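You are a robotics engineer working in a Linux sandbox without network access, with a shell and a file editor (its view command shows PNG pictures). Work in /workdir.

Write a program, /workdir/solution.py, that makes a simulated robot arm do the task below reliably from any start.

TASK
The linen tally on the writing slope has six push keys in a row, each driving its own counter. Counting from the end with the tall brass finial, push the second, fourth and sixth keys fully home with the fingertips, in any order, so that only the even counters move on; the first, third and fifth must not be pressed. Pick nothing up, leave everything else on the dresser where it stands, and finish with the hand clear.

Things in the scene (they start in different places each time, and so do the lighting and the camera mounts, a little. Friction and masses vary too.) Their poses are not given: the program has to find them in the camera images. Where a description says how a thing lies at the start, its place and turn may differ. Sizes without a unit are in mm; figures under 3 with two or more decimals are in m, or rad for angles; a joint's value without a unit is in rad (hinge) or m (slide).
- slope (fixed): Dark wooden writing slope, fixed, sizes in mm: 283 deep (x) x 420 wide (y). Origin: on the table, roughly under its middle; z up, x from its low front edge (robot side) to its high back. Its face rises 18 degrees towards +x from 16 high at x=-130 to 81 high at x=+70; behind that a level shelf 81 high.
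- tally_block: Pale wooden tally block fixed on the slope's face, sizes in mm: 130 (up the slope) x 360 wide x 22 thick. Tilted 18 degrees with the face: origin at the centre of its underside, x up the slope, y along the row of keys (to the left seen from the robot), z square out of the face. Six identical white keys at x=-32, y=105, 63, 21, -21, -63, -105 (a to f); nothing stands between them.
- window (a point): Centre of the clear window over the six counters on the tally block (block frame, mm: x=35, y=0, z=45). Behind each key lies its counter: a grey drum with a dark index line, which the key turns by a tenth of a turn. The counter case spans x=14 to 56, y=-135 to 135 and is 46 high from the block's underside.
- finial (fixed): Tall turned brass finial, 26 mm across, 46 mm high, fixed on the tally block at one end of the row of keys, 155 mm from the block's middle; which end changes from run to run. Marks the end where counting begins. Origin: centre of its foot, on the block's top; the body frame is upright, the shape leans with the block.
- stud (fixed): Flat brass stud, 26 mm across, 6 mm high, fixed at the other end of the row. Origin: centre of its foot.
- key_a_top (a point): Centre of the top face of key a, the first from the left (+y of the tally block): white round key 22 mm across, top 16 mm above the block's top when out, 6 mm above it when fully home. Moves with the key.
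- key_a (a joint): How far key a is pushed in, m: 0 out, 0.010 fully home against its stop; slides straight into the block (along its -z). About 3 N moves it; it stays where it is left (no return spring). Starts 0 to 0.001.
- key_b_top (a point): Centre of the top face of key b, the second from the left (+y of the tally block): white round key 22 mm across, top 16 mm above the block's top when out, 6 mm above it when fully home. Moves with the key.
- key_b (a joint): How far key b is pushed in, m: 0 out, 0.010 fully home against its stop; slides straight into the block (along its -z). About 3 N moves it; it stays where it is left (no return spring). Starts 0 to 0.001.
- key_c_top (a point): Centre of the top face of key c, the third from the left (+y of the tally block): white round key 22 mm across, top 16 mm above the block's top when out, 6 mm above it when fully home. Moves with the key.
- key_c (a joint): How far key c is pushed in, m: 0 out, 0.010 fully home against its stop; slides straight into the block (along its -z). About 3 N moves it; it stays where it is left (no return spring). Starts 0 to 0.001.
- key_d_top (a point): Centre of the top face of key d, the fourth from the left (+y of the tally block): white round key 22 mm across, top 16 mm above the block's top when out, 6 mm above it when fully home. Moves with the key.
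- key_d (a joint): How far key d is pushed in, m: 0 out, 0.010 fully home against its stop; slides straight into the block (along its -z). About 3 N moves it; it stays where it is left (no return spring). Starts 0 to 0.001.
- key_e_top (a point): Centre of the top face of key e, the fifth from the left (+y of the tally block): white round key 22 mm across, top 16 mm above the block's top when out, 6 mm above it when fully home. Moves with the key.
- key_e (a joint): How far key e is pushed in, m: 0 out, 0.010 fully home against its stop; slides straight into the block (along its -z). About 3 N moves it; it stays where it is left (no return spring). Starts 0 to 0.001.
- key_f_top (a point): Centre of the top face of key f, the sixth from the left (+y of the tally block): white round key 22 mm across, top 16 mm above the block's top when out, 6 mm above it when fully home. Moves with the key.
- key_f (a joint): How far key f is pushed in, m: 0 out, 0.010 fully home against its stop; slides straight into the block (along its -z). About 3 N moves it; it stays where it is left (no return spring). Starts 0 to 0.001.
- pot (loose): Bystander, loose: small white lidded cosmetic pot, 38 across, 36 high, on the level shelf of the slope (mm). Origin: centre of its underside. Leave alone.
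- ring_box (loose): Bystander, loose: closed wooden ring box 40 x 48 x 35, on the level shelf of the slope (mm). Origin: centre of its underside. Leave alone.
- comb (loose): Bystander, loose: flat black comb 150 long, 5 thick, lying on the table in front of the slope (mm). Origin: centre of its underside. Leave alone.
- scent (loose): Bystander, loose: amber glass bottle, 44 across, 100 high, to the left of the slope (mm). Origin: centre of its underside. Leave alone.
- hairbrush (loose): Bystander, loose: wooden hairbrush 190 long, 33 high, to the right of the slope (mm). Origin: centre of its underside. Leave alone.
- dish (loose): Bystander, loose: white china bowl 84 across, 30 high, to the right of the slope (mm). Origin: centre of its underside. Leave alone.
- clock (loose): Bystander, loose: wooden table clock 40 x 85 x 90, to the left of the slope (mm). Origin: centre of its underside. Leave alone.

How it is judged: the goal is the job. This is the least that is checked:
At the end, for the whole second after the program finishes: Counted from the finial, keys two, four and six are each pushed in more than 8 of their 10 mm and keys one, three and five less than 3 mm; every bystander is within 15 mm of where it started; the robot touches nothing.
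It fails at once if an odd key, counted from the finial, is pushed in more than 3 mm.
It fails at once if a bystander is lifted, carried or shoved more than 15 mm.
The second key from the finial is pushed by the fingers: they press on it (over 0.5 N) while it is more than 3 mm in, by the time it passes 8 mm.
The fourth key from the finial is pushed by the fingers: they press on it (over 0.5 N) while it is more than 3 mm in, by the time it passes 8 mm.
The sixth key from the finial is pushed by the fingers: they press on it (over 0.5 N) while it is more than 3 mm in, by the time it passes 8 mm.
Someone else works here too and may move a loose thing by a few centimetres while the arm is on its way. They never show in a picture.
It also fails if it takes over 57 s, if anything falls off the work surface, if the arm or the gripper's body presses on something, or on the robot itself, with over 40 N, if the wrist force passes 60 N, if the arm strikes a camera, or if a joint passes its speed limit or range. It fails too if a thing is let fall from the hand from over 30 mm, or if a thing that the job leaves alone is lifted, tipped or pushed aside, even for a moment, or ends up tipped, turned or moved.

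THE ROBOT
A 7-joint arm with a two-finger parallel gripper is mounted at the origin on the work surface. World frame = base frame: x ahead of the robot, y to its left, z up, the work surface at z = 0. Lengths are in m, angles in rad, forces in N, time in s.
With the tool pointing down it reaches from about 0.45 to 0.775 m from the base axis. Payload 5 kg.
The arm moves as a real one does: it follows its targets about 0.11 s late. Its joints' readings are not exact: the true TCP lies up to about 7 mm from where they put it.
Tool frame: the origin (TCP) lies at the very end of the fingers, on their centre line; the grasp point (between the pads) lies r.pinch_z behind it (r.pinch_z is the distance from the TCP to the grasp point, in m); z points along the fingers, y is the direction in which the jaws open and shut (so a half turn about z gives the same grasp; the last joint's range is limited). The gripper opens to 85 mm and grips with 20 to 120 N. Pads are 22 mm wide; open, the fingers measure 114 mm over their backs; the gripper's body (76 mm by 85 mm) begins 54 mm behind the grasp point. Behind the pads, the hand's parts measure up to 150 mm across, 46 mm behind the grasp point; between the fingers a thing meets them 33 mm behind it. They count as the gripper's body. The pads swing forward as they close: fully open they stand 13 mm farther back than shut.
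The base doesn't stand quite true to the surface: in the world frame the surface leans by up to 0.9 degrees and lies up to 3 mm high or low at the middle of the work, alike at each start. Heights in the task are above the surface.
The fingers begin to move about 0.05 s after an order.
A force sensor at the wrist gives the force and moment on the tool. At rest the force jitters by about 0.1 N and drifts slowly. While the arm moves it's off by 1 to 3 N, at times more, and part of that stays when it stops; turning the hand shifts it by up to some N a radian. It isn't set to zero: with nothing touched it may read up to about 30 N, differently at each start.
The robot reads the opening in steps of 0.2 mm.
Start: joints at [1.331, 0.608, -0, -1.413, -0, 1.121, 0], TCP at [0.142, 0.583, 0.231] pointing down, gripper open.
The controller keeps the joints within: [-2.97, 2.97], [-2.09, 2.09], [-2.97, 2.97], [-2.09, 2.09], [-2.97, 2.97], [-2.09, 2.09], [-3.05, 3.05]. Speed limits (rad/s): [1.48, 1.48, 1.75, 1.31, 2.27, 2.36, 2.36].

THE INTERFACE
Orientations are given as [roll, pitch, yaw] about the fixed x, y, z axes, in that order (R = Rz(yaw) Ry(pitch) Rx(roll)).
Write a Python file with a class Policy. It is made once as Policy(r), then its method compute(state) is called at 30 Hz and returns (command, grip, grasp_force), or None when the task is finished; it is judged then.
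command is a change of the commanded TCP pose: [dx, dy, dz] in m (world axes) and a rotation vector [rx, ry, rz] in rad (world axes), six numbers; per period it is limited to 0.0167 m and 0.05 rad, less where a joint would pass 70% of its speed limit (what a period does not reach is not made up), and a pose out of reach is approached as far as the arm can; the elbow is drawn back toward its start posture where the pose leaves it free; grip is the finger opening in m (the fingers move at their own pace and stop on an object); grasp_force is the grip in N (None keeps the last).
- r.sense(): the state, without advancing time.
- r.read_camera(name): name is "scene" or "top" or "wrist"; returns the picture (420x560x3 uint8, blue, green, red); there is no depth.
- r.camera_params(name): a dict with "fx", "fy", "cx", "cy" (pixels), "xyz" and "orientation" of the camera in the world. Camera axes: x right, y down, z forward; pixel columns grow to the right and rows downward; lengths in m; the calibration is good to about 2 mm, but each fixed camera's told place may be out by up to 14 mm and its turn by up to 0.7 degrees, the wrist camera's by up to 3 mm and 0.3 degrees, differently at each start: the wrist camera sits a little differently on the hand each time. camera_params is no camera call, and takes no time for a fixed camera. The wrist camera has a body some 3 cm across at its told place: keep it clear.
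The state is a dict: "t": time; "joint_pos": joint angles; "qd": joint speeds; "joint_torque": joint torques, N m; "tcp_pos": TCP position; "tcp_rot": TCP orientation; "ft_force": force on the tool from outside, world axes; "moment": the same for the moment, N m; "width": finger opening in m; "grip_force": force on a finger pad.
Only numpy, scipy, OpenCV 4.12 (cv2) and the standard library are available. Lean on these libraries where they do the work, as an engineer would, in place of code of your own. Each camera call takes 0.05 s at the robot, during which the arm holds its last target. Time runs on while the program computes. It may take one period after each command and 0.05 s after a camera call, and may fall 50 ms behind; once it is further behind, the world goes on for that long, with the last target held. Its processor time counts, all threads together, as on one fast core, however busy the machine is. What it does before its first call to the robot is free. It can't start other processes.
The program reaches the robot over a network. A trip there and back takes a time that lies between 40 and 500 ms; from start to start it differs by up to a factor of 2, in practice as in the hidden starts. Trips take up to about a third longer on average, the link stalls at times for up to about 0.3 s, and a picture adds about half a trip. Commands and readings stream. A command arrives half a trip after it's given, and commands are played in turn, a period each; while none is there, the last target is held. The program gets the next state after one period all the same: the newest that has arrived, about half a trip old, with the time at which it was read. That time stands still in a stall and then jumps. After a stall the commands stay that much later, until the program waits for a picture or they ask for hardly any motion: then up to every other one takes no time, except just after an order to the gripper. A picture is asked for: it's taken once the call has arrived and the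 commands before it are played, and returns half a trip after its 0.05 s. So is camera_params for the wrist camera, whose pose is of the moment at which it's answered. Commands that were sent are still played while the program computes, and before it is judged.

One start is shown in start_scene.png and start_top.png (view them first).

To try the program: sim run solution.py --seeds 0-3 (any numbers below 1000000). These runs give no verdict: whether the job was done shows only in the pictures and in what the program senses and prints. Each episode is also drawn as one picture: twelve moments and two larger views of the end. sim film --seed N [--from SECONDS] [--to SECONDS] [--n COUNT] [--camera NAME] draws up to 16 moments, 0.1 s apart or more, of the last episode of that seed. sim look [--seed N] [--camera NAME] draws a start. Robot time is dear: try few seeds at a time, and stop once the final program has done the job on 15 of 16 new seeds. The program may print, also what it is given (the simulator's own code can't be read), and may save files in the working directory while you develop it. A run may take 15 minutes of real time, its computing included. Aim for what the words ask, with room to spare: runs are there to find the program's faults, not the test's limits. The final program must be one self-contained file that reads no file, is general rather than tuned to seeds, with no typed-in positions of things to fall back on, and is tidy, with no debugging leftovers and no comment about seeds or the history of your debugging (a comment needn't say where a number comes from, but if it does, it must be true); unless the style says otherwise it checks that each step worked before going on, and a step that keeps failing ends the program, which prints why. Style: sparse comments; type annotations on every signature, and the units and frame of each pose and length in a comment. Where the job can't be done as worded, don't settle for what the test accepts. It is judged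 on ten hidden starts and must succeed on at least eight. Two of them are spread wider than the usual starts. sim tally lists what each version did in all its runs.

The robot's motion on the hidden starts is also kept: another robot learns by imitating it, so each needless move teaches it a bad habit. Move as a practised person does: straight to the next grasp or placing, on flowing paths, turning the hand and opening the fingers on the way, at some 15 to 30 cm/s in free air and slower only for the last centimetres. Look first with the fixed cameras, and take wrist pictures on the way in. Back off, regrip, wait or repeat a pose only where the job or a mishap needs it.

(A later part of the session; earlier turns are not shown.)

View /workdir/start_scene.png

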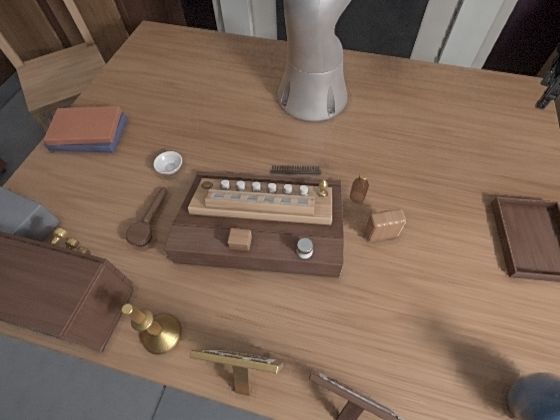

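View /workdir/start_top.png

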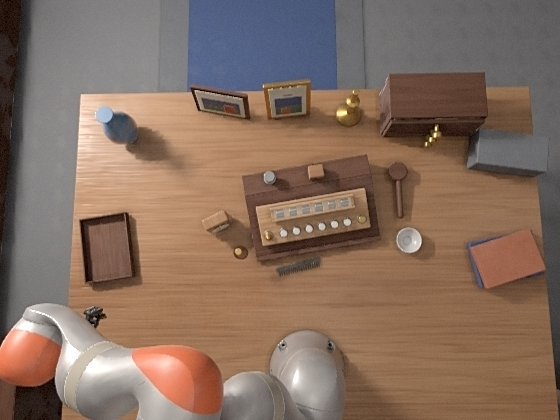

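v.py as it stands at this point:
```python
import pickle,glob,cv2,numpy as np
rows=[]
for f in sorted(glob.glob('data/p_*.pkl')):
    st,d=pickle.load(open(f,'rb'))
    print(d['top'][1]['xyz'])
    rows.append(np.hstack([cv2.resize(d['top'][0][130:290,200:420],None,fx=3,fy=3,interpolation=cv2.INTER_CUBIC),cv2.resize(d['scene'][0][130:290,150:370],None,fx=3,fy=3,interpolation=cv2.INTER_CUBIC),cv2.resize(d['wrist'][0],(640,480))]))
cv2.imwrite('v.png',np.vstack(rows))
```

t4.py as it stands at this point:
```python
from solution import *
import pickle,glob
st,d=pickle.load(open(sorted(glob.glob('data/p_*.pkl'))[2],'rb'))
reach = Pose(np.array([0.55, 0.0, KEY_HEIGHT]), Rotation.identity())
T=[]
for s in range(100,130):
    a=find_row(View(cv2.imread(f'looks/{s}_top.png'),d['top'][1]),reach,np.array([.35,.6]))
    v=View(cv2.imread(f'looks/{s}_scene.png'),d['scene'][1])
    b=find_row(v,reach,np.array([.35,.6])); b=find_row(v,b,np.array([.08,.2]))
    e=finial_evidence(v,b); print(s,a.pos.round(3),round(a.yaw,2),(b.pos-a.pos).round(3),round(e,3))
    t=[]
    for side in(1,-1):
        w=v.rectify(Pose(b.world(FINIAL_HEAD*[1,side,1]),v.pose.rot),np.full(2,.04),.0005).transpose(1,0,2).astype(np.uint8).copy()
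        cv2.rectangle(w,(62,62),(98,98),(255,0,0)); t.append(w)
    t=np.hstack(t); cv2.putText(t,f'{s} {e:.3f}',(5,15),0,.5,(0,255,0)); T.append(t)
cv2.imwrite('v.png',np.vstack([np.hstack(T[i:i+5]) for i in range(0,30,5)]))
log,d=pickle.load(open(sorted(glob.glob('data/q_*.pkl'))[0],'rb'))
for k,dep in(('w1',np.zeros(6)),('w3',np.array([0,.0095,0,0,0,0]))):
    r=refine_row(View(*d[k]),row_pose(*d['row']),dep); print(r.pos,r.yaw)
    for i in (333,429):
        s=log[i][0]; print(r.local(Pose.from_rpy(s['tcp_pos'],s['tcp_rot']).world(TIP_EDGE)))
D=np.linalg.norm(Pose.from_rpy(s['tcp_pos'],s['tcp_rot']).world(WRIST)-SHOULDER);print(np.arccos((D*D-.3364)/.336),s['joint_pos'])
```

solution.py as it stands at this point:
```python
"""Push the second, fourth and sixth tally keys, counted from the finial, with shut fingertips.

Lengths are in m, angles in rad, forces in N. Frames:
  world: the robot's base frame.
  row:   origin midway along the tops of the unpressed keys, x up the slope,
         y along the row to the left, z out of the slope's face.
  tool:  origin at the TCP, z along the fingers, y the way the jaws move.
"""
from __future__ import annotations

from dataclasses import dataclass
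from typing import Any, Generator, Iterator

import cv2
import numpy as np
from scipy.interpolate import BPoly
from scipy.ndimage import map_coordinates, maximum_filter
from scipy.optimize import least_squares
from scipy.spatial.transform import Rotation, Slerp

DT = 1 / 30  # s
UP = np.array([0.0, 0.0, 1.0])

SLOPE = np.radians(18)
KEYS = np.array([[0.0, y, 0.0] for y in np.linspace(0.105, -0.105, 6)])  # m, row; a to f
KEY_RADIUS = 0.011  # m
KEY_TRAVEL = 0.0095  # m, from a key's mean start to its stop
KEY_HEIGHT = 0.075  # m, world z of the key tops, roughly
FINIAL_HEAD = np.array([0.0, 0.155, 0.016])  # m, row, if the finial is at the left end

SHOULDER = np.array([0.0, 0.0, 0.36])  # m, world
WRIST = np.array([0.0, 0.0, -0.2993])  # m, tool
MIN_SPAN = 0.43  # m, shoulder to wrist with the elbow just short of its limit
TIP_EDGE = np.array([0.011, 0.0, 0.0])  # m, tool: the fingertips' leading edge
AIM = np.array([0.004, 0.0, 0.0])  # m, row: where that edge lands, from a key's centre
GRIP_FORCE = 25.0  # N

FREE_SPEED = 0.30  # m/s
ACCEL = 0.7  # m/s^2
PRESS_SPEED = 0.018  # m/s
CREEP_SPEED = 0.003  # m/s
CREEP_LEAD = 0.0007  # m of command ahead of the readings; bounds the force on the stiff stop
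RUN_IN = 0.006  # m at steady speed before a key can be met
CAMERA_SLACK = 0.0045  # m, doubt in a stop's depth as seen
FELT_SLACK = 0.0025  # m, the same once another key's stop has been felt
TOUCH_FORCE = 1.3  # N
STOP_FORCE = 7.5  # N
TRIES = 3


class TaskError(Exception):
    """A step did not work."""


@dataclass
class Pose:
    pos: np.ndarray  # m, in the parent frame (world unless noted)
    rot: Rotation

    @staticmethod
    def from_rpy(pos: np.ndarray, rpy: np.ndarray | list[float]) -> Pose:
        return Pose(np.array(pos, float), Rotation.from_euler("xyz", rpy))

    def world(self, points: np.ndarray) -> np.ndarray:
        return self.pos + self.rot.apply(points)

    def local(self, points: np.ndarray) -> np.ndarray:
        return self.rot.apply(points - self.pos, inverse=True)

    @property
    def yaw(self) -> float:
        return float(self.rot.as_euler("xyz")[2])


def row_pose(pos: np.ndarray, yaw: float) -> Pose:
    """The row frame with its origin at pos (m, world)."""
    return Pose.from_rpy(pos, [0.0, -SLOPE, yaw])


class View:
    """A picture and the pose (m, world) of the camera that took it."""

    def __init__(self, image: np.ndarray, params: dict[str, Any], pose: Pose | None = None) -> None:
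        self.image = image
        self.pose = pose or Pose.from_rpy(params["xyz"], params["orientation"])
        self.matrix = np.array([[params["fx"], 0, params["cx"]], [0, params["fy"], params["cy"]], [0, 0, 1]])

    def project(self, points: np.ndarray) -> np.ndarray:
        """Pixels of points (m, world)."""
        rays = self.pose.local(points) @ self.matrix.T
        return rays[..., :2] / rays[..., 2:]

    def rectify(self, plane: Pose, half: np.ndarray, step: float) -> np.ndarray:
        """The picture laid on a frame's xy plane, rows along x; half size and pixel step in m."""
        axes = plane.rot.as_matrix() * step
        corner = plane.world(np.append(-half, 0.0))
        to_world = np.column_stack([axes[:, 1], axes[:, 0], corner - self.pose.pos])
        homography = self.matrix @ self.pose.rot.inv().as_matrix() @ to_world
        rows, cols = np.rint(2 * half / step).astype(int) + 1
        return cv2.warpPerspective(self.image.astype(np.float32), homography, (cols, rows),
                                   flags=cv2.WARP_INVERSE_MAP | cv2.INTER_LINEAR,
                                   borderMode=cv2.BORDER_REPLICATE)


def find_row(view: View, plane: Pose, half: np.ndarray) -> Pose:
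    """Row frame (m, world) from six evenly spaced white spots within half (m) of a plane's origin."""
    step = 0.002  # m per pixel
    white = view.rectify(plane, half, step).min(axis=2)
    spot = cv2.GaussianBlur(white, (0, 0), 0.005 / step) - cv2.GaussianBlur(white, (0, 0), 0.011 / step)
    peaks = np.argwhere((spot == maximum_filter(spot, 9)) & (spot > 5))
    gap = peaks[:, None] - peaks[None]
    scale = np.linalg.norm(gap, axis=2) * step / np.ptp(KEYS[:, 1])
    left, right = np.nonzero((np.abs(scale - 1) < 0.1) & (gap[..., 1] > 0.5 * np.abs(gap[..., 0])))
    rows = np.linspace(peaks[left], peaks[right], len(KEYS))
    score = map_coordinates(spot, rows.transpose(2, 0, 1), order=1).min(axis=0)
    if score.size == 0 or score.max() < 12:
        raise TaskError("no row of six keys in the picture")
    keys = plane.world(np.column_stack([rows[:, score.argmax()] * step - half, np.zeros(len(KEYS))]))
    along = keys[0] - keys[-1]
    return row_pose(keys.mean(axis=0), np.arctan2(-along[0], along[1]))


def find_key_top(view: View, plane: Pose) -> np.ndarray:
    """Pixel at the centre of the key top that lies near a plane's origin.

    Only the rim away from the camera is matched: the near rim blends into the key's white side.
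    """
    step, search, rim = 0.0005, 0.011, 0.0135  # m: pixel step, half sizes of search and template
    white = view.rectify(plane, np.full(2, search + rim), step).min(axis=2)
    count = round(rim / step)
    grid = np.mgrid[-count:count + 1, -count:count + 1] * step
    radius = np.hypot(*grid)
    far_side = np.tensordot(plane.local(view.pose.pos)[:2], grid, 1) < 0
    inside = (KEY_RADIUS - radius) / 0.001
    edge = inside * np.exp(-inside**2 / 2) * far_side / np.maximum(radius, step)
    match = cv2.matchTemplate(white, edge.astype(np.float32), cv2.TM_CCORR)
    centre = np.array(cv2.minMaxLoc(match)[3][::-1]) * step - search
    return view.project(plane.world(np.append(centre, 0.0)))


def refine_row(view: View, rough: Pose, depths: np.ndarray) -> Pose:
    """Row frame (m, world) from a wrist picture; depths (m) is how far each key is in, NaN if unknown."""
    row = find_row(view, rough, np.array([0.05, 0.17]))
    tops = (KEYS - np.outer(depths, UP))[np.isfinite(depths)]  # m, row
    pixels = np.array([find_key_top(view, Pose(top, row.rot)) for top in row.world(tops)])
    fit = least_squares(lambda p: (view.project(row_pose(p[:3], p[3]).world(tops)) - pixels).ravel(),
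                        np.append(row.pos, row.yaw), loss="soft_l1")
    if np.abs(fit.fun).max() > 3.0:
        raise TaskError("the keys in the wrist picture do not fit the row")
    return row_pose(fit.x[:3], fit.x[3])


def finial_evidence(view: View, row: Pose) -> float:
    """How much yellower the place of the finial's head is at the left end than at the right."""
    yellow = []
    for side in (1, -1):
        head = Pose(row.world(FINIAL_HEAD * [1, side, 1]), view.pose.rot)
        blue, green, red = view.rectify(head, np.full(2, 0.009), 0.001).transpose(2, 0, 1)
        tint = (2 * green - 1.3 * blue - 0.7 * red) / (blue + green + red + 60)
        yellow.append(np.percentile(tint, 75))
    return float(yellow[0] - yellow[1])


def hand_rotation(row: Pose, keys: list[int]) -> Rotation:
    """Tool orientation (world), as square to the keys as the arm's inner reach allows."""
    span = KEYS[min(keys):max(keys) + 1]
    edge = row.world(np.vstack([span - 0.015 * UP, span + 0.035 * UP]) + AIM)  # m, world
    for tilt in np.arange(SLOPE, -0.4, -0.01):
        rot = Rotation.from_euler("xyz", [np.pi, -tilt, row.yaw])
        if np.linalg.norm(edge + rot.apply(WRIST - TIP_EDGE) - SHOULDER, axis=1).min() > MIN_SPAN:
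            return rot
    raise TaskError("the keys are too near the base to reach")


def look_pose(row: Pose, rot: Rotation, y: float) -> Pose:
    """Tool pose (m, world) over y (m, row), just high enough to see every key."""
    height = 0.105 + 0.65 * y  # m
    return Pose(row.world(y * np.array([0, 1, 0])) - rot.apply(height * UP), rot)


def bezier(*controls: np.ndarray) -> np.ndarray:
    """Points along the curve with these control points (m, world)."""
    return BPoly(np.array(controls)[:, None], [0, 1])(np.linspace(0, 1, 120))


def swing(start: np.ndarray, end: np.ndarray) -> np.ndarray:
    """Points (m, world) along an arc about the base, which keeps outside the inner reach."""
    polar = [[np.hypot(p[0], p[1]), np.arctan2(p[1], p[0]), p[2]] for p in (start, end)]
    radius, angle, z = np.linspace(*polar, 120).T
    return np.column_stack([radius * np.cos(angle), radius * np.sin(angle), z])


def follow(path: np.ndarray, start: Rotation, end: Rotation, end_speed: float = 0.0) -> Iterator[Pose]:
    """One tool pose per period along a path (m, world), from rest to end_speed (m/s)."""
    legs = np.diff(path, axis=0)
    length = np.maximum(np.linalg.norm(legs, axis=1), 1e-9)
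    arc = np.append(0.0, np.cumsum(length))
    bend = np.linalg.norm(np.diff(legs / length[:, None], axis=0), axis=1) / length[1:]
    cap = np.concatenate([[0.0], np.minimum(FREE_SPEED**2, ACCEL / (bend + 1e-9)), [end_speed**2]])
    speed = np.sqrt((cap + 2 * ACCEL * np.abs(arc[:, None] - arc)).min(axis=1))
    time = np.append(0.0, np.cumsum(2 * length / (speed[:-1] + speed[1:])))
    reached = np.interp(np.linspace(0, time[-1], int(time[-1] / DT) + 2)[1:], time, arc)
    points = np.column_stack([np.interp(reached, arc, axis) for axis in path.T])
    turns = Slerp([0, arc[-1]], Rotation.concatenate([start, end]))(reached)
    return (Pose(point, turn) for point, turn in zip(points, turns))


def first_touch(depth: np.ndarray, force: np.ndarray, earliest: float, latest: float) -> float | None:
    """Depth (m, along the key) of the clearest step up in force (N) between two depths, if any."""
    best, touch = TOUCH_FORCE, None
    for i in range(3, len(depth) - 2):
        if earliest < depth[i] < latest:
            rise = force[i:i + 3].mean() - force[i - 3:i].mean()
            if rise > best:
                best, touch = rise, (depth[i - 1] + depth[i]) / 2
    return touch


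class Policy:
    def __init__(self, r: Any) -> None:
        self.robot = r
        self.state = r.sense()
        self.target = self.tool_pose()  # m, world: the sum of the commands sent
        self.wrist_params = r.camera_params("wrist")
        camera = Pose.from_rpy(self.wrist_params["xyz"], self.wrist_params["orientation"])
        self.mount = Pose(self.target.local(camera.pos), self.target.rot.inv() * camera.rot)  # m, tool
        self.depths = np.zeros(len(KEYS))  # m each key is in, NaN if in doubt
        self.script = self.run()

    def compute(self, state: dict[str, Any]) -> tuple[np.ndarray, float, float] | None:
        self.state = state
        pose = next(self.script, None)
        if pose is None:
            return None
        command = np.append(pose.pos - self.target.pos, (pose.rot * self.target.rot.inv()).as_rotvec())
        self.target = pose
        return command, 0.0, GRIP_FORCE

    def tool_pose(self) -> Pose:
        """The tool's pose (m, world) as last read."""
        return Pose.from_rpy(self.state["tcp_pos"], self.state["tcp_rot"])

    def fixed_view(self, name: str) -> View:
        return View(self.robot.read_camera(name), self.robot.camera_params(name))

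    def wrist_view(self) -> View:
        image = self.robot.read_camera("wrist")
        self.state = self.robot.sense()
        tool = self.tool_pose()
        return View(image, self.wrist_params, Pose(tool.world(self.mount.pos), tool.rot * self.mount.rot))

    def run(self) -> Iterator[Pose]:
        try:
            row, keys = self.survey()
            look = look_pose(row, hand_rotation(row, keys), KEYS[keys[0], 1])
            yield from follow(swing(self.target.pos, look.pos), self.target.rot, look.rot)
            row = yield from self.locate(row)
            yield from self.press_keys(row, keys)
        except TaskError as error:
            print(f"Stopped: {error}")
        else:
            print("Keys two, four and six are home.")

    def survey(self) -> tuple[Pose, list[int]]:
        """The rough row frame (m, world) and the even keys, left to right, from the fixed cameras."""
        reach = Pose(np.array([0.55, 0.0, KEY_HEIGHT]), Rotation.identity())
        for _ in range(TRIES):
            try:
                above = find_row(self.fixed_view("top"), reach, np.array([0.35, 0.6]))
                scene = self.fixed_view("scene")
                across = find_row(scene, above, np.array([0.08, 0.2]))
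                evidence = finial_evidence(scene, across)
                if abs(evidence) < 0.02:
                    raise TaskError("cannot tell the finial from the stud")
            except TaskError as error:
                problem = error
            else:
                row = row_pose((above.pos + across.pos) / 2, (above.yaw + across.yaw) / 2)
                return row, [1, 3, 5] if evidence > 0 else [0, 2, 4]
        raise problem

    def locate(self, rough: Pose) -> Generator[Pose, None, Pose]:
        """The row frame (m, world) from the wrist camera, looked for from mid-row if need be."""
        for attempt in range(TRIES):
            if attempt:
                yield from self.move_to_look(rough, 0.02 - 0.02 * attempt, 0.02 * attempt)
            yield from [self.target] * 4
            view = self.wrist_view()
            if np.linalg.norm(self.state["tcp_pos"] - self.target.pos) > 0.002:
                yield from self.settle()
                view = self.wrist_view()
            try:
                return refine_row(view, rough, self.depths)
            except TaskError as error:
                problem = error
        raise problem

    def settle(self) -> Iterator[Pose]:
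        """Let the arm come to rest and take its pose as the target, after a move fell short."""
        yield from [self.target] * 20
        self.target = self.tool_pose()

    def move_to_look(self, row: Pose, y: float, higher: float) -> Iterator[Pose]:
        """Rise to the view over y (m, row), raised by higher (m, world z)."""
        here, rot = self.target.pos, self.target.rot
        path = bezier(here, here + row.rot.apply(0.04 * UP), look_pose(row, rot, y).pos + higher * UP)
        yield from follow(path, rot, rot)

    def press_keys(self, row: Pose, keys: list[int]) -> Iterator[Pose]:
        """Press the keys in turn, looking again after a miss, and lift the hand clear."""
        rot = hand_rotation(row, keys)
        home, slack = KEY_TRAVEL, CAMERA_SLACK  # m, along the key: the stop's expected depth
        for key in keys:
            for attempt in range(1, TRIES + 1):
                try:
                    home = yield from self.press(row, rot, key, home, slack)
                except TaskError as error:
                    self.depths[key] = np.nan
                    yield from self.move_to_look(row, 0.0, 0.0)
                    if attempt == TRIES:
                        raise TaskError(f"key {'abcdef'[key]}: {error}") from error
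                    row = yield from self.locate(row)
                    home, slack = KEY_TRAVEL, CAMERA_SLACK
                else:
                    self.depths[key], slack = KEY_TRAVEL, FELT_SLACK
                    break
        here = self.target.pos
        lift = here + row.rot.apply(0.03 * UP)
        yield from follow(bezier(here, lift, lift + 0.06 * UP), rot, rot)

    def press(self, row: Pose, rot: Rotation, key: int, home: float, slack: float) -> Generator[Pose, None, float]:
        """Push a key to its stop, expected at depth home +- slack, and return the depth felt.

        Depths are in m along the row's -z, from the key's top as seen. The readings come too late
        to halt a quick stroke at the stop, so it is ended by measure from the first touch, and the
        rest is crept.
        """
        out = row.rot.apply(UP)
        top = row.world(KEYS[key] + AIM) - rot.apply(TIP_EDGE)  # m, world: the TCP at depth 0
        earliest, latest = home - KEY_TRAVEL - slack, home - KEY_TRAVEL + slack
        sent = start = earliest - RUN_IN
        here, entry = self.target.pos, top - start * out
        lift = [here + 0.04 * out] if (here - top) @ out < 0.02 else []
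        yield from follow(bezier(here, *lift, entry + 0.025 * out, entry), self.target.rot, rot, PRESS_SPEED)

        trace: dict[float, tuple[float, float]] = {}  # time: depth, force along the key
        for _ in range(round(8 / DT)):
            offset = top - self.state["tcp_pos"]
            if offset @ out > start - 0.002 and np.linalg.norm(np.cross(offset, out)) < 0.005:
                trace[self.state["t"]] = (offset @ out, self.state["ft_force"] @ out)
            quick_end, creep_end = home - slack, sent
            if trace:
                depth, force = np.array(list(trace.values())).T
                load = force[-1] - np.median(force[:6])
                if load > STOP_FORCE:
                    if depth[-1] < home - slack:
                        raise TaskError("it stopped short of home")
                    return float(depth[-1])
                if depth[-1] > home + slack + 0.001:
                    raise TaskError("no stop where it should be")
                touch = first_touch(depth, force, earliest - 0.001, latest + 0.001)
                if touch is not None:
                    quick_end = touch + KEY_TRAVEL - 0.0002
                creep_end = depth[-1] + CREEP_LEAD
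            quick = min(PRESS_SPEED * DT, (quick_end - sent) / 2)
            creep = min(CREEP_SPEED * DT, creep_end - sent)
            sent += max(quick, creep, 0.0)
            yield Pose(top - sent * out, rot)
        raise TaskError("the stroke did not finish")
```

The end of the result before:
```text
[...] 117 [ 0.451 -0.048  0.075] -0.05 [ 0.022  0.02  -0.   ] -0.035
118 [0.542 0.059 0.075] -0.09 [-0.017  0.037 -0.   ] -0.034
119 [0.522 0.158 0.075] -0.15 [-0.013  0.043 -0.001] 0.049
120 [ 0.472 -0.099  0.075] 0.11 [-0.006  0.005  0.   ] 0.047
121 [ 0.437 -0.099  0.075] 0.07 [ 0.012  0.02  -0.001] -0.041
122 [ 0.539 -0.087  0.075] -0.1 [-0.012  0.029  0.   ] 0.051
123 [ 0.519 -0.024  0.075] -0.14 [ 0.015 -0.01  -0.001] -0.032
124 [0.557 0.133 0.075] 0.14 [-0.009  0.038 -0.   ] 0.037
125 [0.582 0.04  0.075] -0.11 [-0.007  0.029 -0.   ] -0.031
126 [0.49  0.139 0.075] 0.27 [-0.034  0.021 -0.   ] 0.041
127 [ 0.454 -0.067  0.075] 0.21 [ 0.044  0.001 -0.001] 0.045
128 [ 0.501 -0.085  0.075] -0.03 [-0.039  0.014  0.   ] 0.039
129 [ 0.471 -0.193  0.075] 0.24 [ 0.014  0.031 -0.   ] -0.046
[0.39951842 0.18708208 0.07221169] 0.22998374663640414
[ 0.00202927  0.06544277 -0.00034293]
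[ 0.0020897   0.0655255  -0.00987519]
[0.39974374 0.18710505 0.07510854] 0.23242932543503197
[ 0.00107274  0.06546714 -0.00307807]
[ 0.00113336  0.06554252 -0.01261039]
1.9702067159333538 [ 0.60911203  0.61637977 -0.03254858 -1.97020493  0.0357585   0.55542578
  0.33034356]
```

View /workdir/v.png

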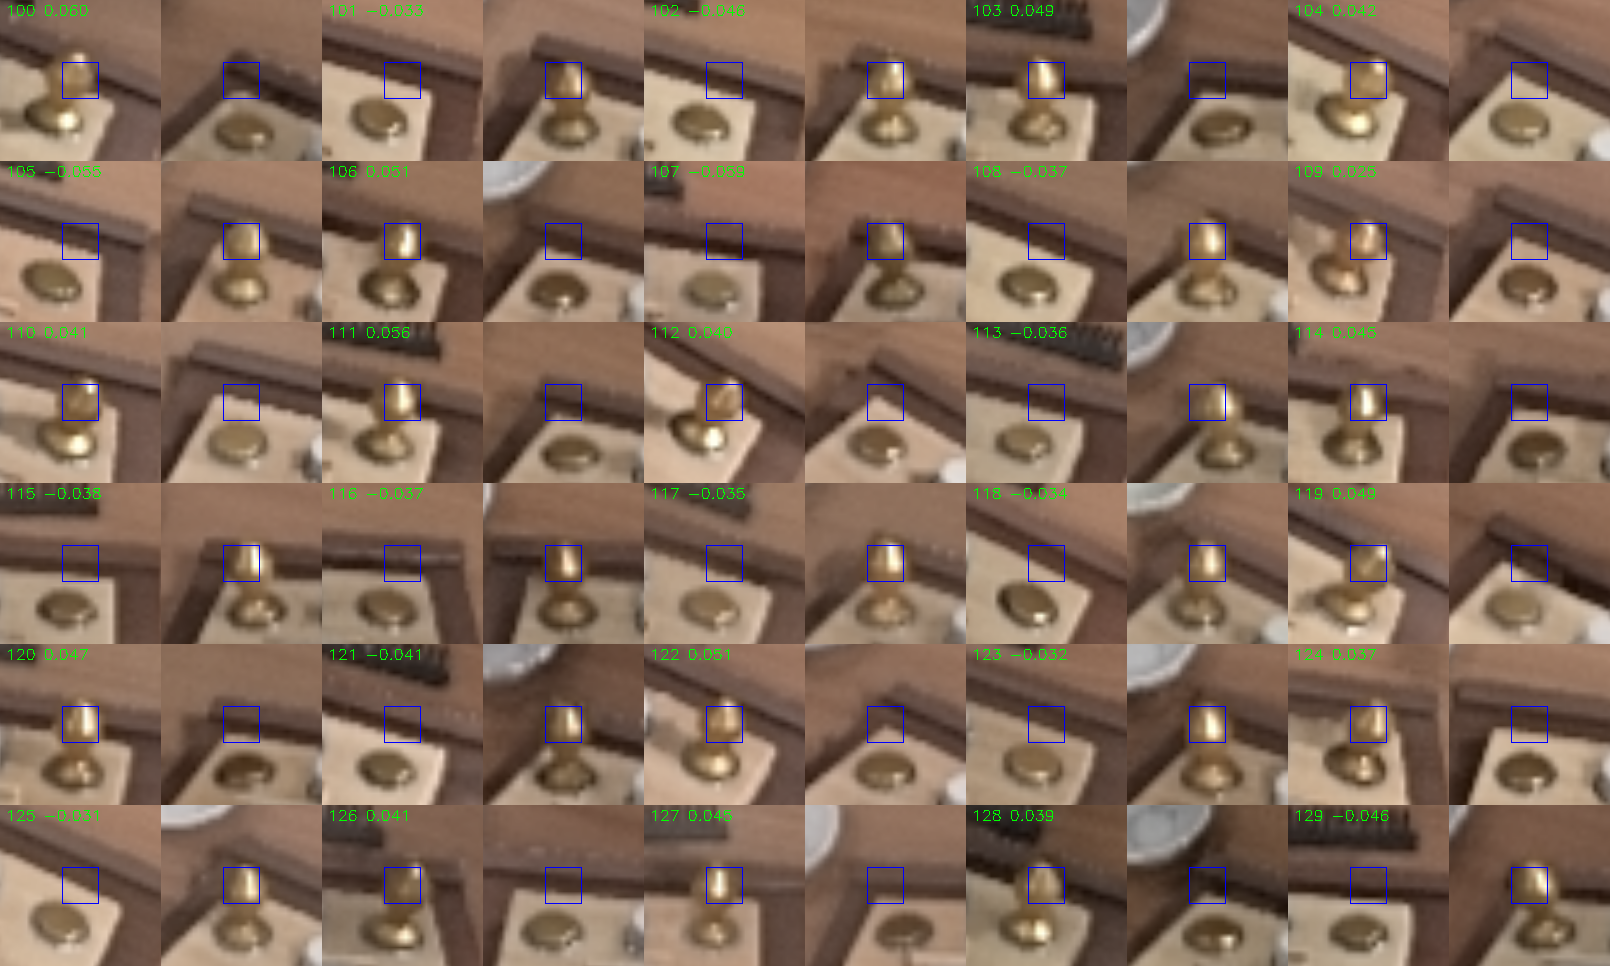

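```bash
cd /workdir; cat > t5.py <<'E'
import solution as S
from solution import *
import pickle,glob
st,d=pickle.load(open(sorted(glob.glob('data/p_*.pkl'))[2],'rb'))
reach = Pose(np.array([0.55, 0.0, KEY_HEIGHT]), Rotation.identity())
D=[]
for s in range(100,130):
    v=View(cv2.imread(f'looks/{s}_scene.png'),d['scene'][1])
    b=find_row(v,reach,np.array([.35,.6])); b=find_row(v,b,np.array([.08,.2])); D.append((v,b,np.sign(finial_evidence(v,b))))
for z in (.012,.016,.02,.024):
    S.FINIAL_HEAD=np.array([0,.155,z]); e=np.array([finial_evidence(v,b)*g for v,b,g in D]); print(z,e.min().round(3),e.mean().round(3),e.std().round(3))
E
python3 t5.py
python3 - <<'E'
s=open('solution.py').read()
s=s.replace("CAMERA_SLACK = 0.0045","CAMERA_SLACK = 0.006")
s=s.replace("        if earliest < depth[i] < latest:","        if earliest < depth[i] < min(latest, depth[-1] - 0.001):")
s=s.replace('''of the clearest step up in force (N) between two depths, if any."""''','''of the clearest step up in force (N) that then gave way, if any."""''')
s=s.replace('''                load = force[-1] - np.median(force[:6])
                if load > STOP_FORCE:
                    if depth[-1] < home - slack:
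''','''                touch = first_touch(depth, force, earliest, latest) if self.depths[key] == 0 else None
                if force[-1] - np.median(force[:6]) > STOP_FORCE:
                    if depth[-1] < (home - slack if touch is None else touch + MIN_TRAVEL):
''')
s=s.replace('''                touch = first_touch(depth, force, earliest - 0.001, latest + 0.001)
''','')
s=s.replace("KEY_HEIGHT =","MIN_TRAVEL = 0.008  # m, from first touch to a believable stop\nKEY_HEIGHT =")
open('solution.py','w').write(s)
E
cat > tail.py <<'E'

import pickle, time
_P=Policy
class Policy(_P):
    def __init__(s,r):
        s.log=[]; s.views=[]; s.pr=[]; super().__init__(r)
    def wrist_view(s):
        v=super().wrist_view(); s.views.append((v.image,v.pose.pos,v.pose.rot.as_quat(),s.state['t'],s.state['tcp_pos']-s.target.pos)); return v
    def survey(s):
        row,keys=super().survey(); s.rough=row; print('keys',keys,'rough',row.pos.round(3),round(row.yaw,3)); return row,keys
    def press(s,row,rot,key,home,slack):
        i=len(s.log); s.row=row
        try:
            h=yield from super().press(row,rot,key,home,slack)
        except TaskError as e:
            print('MISS',key,e); raise
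        finally: s.pr.append((key,i,len(s.log),row.pos,row.yaw,rot.as_quat(),home,slack))
        print(key,'home %.1f'%(h*1e3),'t %.1f'%s.state['t'],'tilt %.0f'%np.degrees(-rot.as_euler('xyz')[1]),end=' | '); return h
    def compute(s,st):
        c=super().compute(st); s.log.append((st,s.target.pos))
        if c is None:
            print('row',s.row.pos.round(4),round(s.row.yaw,3),'end t',st['t'])
            s.wrist_view()
            pickle.dump((s.log,s.views,s.pr,s.wrist_params,s.robot.read_camera('scene')),open('data/r_%d.pkl'%time.time_ns(),'wb'))
        return c
E
cat solution.py tail.py > dev.py; sim run dev.py --seeds 0-3
```

```text
0.012 0.02 0.04 0.008
0.016 0.025 0.043 0.008
0.02 0.026 0.047 0.011
0.024 0.028 0.047 0.008
seed 0: ran (18.76 s)
  peaks (forces smoothed over 0.04 s; joint_speed as a share of its limit): {'wrist_N': 21.47, 'joint_speed': 0.33}
  printed:
    keys [0, 2, 4] rough [ 0.425 -0.055  0.071] -0.243
    0 home 9.5 t 8.9 tilt -4 | 2 home 10.3 t 12.5 tilt -4 | 4 home 11.3 t 15.3 tilt -4 | Keys two, four and six are home.
    row [ 0.4248 -0.0541  0.0695] -0.232 end t 15.975
seed 1: ran (14.76 s)
  peaks (forces smoothed over 0.04 s; joint_speed as a share of its limit): {'wrist_N': 19.38, 'joint_speed': 0.32}
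  printed:
    keys [0, 2, 4] rough [0.407 0.196 0.078] 0.231
    0 home 9.9 t 6.3 tilt -3 | 2 home 10.6 t 9.1 tilt -3 | 4 home 11.3 t 11.8 tilt -3 | Keys two, four and six are home.
    row [0.3994 0.1866 0.0723] 0.23 end t 12.5417
seed 2: ran (16.83 s)
  peaks (forces smoothed over 0.04 s; joint_speed as a share of its limit): {'wrist_N': 19.92, 'joint_speed': 0.37}
  printed:
    keys [0, 2, 4] rough [ 0.47  -0.102  0.072] -0.194
    0 home 8.7 t 7.7 tilt 5 | 2 home 9.8 t 10.7 tilt 5 | 4 home 11.1 t 13.7 tilt 5 | Keys two, four and six are home.
    row [ 0.4598 -0.1104  0.0688] -0.205 end t 14.4417
seed 3: ran (15.97 s)
  peaks (forces smoothed over 0.04 s; joint_speed as a share of its limit): {'wrist_N': 23.44, 'joint_speed': 0.42}
  printed:
    keys [0, 2, 4] rough [ 0.505 -0.147  0.076] 0.052
    0 home 7.6 t 7.4 tilt 9 | 2 home 8.5 t 10.2 tilt 9 | 4 home 9.6 t 13.0 tilt 9 | Keys two, four and six are home.
    row [ 0.4985 -0.1428  0.0681] 0.044 end t 13.7333
seed 0 drawn, picture: /workdir/pics/film_10_0.png
seed 1 drawn, picture: /workdir/pics/film_10_1.png
seed 2 drawn, picture: /workdir/pics/film_10_2.png
seed 3 drawn, picture: /workdir/pics/film_10_3.png
4 run
```

```bash
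cd /workdir; cat > an.py <<'E'
from solution import *
import pickle,glob,sys
files=sorted(glob.glob('data/r_*.pkl'))[-int(sys.argv[1]):]
rows=[]
for f in files:
    log,views,pr,wp,sc=pickle.load(open(f,'rb'))
    row=row_pose(pr[-1][3],pr[-1][4]); out=row.rot.apply(UP)
    print(f,row.pos.round(3),'lag at picture',(views[0][4]*1e3).round(2),'maxq4',round(max(abs(s['joint_pos'][3]) for s,_ in log),3))
    P=np.full((300,700,3),255,np.uint8)
    for (key,i,j,pos,yaw,q,home,slack),col in zip(pr,[(255,0,0),(0,150,0),(0,0,255)]*3):
        top=row_pose(pos,yaw).world(KEYS[key]+AIM)-Rotation.from_quat(q).apply(TIP_EDGE)
        tr={}
        for s,_ in log[i:j+25]:
            o=top-s['tcp_pos']
            if np.linalg.norm(np.cross(o,out))<.005 and o@out>-.02: tr[s['t']]=(o@out,s['ft_force']@out)
        a=np.array(list(tr.values())); m=a[:,0].argmax(); a=a[:m+1]; a[:,1]-=np.median(a[(a[:,0]>-.012)][:6,1])
        t=first_touch(a[:,0],a[:,1],-.007,.006)
        print('   key',key,'touch',t and round(t*1e3,1),'deepest',round(a[-1,0]*1e3,1),'peak',a[:,1].max().round(1),'dur',round((j-i)/30,1))
        pts=np.c_[(a[:,0]*1e3+20)*20,250-a[:,1]*20].astype(np.int32); cv2.polylines(P,[pts],False,col)
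    for k in range(0,12,3): cv2.line(P,(0,250-20*k),(700,250-20*k),(200,200,200))
    ims=[]
    for v in (views[0],views[-1]):
        V=View(v[0],wp,Pose(v[1],Rotation.from_quat(v[2]))); im=v[0].copy()
        dep=np.zeros(6)
        if v is views[-1]: dep[[p[0] for p in pr]]=.0095
        for t in row.world(KEYS-np.outer(dep,UP)):
            c=V.project(t); cv2.circle(im,tuple(np.rint(c).astype(int)),1,(0,0,255),-1)
        ims.append(im[40:340])
    rows.append(np.hstack(ims+[P]))
cv2.imwrite('v.png',np.vstack(rows))
E
python3 an.py 4
```

View /workdir/v.png

View /workdir/pics/film_10_0.png

```text
data/r_1799213974082343054.pkl [0.399 0.187 0.072] lag at picture [-0.    0.04  0.  ] maxq4 2.024
   key 0 touch 0.6 deepest 10.2 peak 20.0 dur 3.2
   key 2 touch 0.9 deepest 10.8 peak 19.0 dur 2.7
   key 4 touch 1.7 deepest 11.5 peak 19.9 dur 2.7
data/r_1799213975045950906.pkl [ 0.498 -0.143  0.068] lag at picture [0.02 0.03 0.  ] maxq4 2.032
   key 0 touch -1.8 deepest 7.8 peak 23.8 dur 2.9
   key 2 touch -1.0 deepest 8.8 peak 20.8 dur 2.8
   key 4 touch -0.1 deepest 9.8 peak 18.9 dur 2.8
data/r_1799213976137289221.pkl [ 0.46  -0.11   0.069] lag at picture [0.01 0.01 0.  ] maxq4 2.023
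   key 0 touch -0.9 deepest 8.9 peak 19.8 dur 3.2
   key 2 touch 0.1 deepest 10.1 peak 18.7 dur 3.0
   key 4 touch 1.2 deepest 11.4 peak 20.7 dur 3.0
data/r_1799213977089921764.pkl [ 0.425 -0.054  0.069] lag at picture [ 0.01 -0.01  0.  ] maxq4 2.03
   key 0 touch -0.4 deepest 9.8 peak 21.4 dur 4.0
   key 2 touch 0.3 deepest 10.7 peak 21.1 dur 3.6
   key 4 touch 2.2 deepest 11.4 peak 12.4 dur 2.7
```

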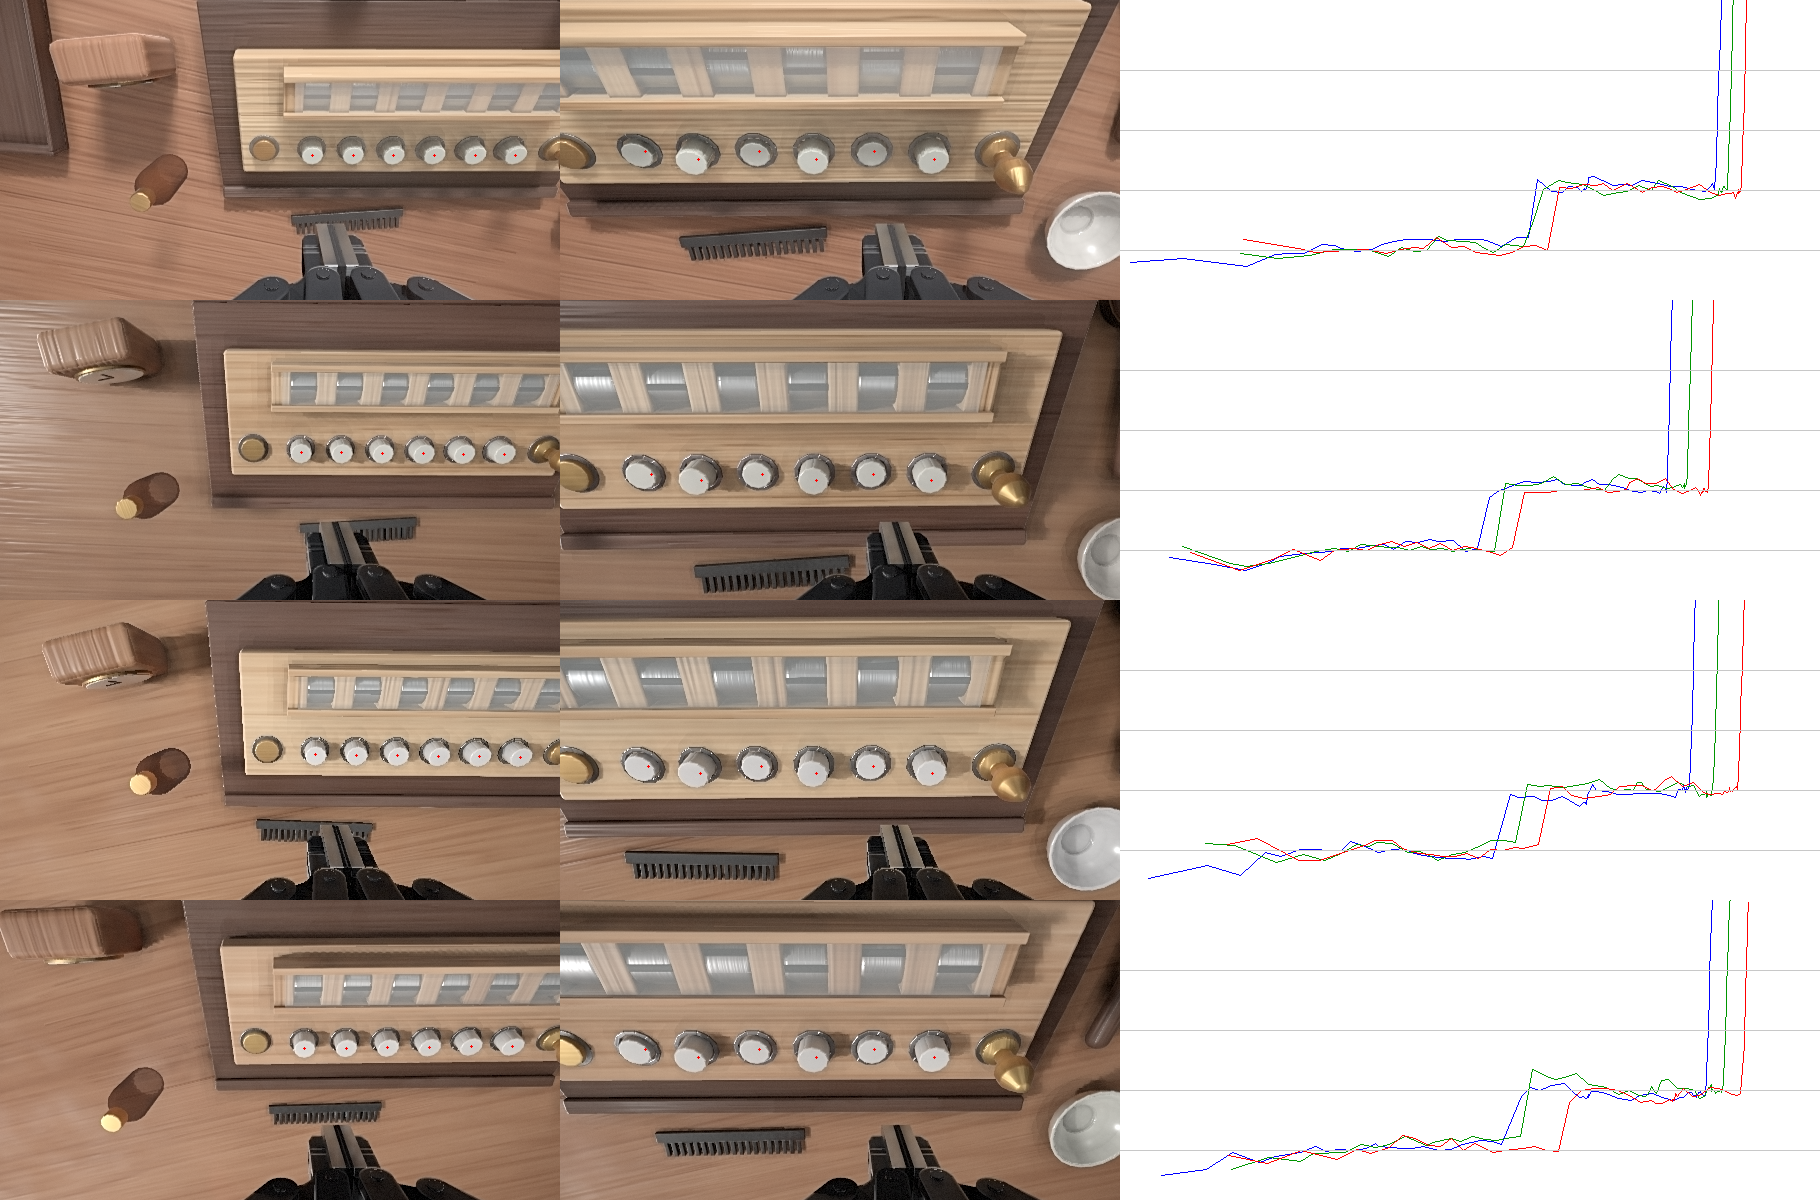

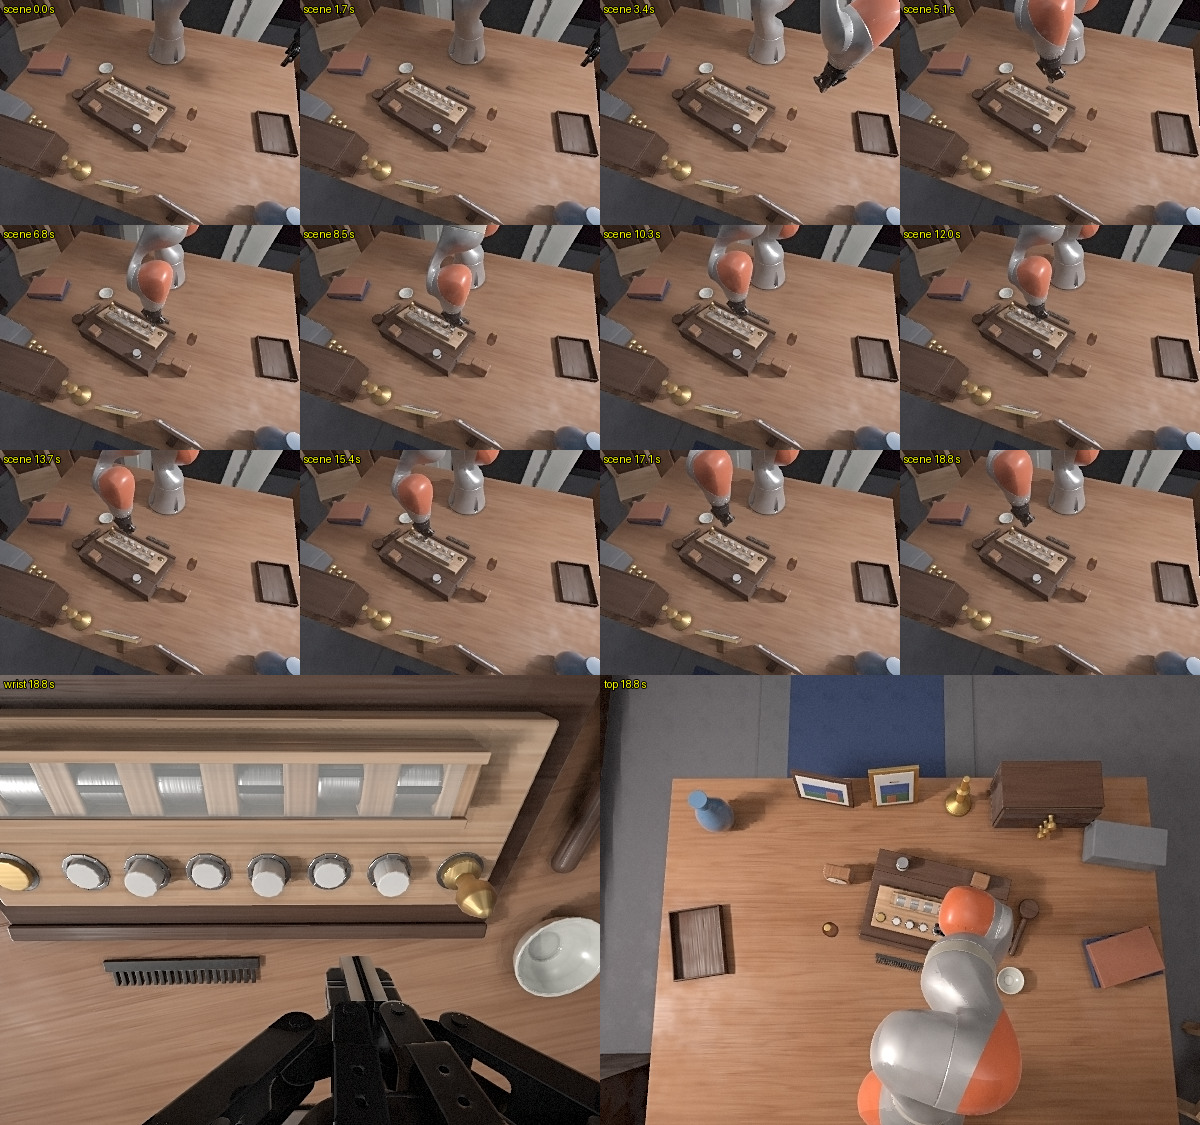

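```bash
cd /workdir; python3 - <<'E'
s=open('solution.py').read()
def rep(a,b):
    global s
    assert a in s,a
    s=s.replace(a,b)
rep("FELT_SLACK = 0.0025","FELT_SLACK = 0.0035")
rep("0.155, 0.016]","0.155, 0.021]")
rep("abs(evidence) < 0.02:","abs(evidence) < MIN_EVIDENCE:")
rep("TRIES = 3","MIN_EVIDENCE = 0.01  # difference in tint between the two ends\nTRIES = 3")
rep('''        if earliest < depth[i] < min(latest, depth[-1] - 0.001):
''','''        if earliest < depth[i] < depth[-1] - 0.001 and depth[i - 1] < latest:
''')
rep('''                best, touch = rise, (depth[i - 1] + depth[i]) / 2
''','''                # Errs early across a gap in the readings.
                best, touch = rise, min(depth[i], depth[i - 1] + PRESS_SPEED * DT / 2)
''')
rep('''    fit = least_squares(lambda p: (view.project(row_pose(p[:3], p[3]).world(tops)) - pixels).ravel(),
                        np.append(row.pos, row.yaw), loss="soft_l1")
''','''
    def misfit(xyz_yaw: np.ndarray) -> np.ndarray:
        return (view.project(row_pose(xyz_yaw[:3], xyz_yaw[3]).world(tops)) - pixels).ravel()

    fit = least_squares(misfit, np.append(row.pos, row.yaw), loss="soft_l1")
''')
rep('''        lift = [here + 0.04 * out] if (here - top) @ out < 0.02 else []
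''','''        lift = [here + 0.04 * out] if (here - top) @ out < 0.02 else []  # m, world: off the last key
''')
rep('''        here, entry = self.target.pos, top - start * out
''','''        here, entry = self.target.pos, top - start * out  # m, world
''')
rep('''        here = self.target.pos
        lift = here + row.rot.apply(0.03 * UP)
''','''        here = self.target.pos  # m, world
        lift = here + row.rot.apply(0.03 * UP)  # m, world
''')
rep("        here, rot = self.target.pos, self.target.rot\n","        here, rot = self.target.pos, self.target.rot  # m, world\n")
rep("Rotation.identity())\n        for _","Rotation.identity())  # m, world\n        for _")
rep("    height = 0.105 + 0.65 * y  # m","    height = 0.105 + 0.65 * y  # m, back along the tool's z")
rep('''    def world(self, points: np.ndarray) -> np.ndarray:
''','''    def world(self, points: np.ndarray) -> np.ndarray:
        """Points (m) from this frame into its parent."""
''')
rep('''    def local(self, points: np.ndarray) -> np.ndarray:
''','''    def local(self, points: np.ndarray) -> np.ndarray:
        """Points (m) from the parent frame into this one."""
''')
rep("            yield from [self.target] * 4\n","            yield from [self.target] * 4  # the arm trails its target by 0.11 s\n")
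open('solution.py','w').write(s)
E
cat solution.py tail.py > fault.py; cat >> fault.py <<'E'
_Q=Policy
class Policy(_Q):
    n=0
    def press(s,row,rot,key,home,slack):
        s.n+=1
        if s.n==2: row=Pose(row.pos+row.rot.apply(.011*UP),row.rot)
        return (yield from super().press(row,rot,key,home,slack))
E
sim run fault.py --seeds 104; python3 an.py 1
```

View /workdir/v.png

```text
seed 104: ran (26.24 s)
  peaks (forces smoothed over 0.04 s; joint_speed as a share of its limit): {'wrist_N': 25.1, 'joint_speed': 0.34}
  printed:
    keys [1, 3, 5] rough [0.568 0.184 0.079] -0.189
    1 home 7.9 t 6.5 tilt 18 | MISS 3 no stop where it should be
    3 home 9.9 t 20.3 tilt 18 | 5 home 10.8 t 23.3 tilt 18 | Keys two, four and six are home.
    row [0.5678 0.1828 0.0733] -0.184 end t 24.0333
seed 104 drawn, picture: /workdir/pics/film_11_104.png
1 run
data/r_1799214049247970823.pkl [0.568 0.183 0.073] lag at picture [-0.01  0.02  0.01] maxq4 1.954
   key 1 touch -1.7 deepest 8.1 peak 21.5 dur 2.9
   key 3 touch None deepest 12.9 peak 3.4 dur 6.6
   key 3 touch 3.0 deepest 10.1 peak 25.7 dur 5.8
   key 5 touch 1.2 deepest 11.0 peak 24.8 dur 3.0
```

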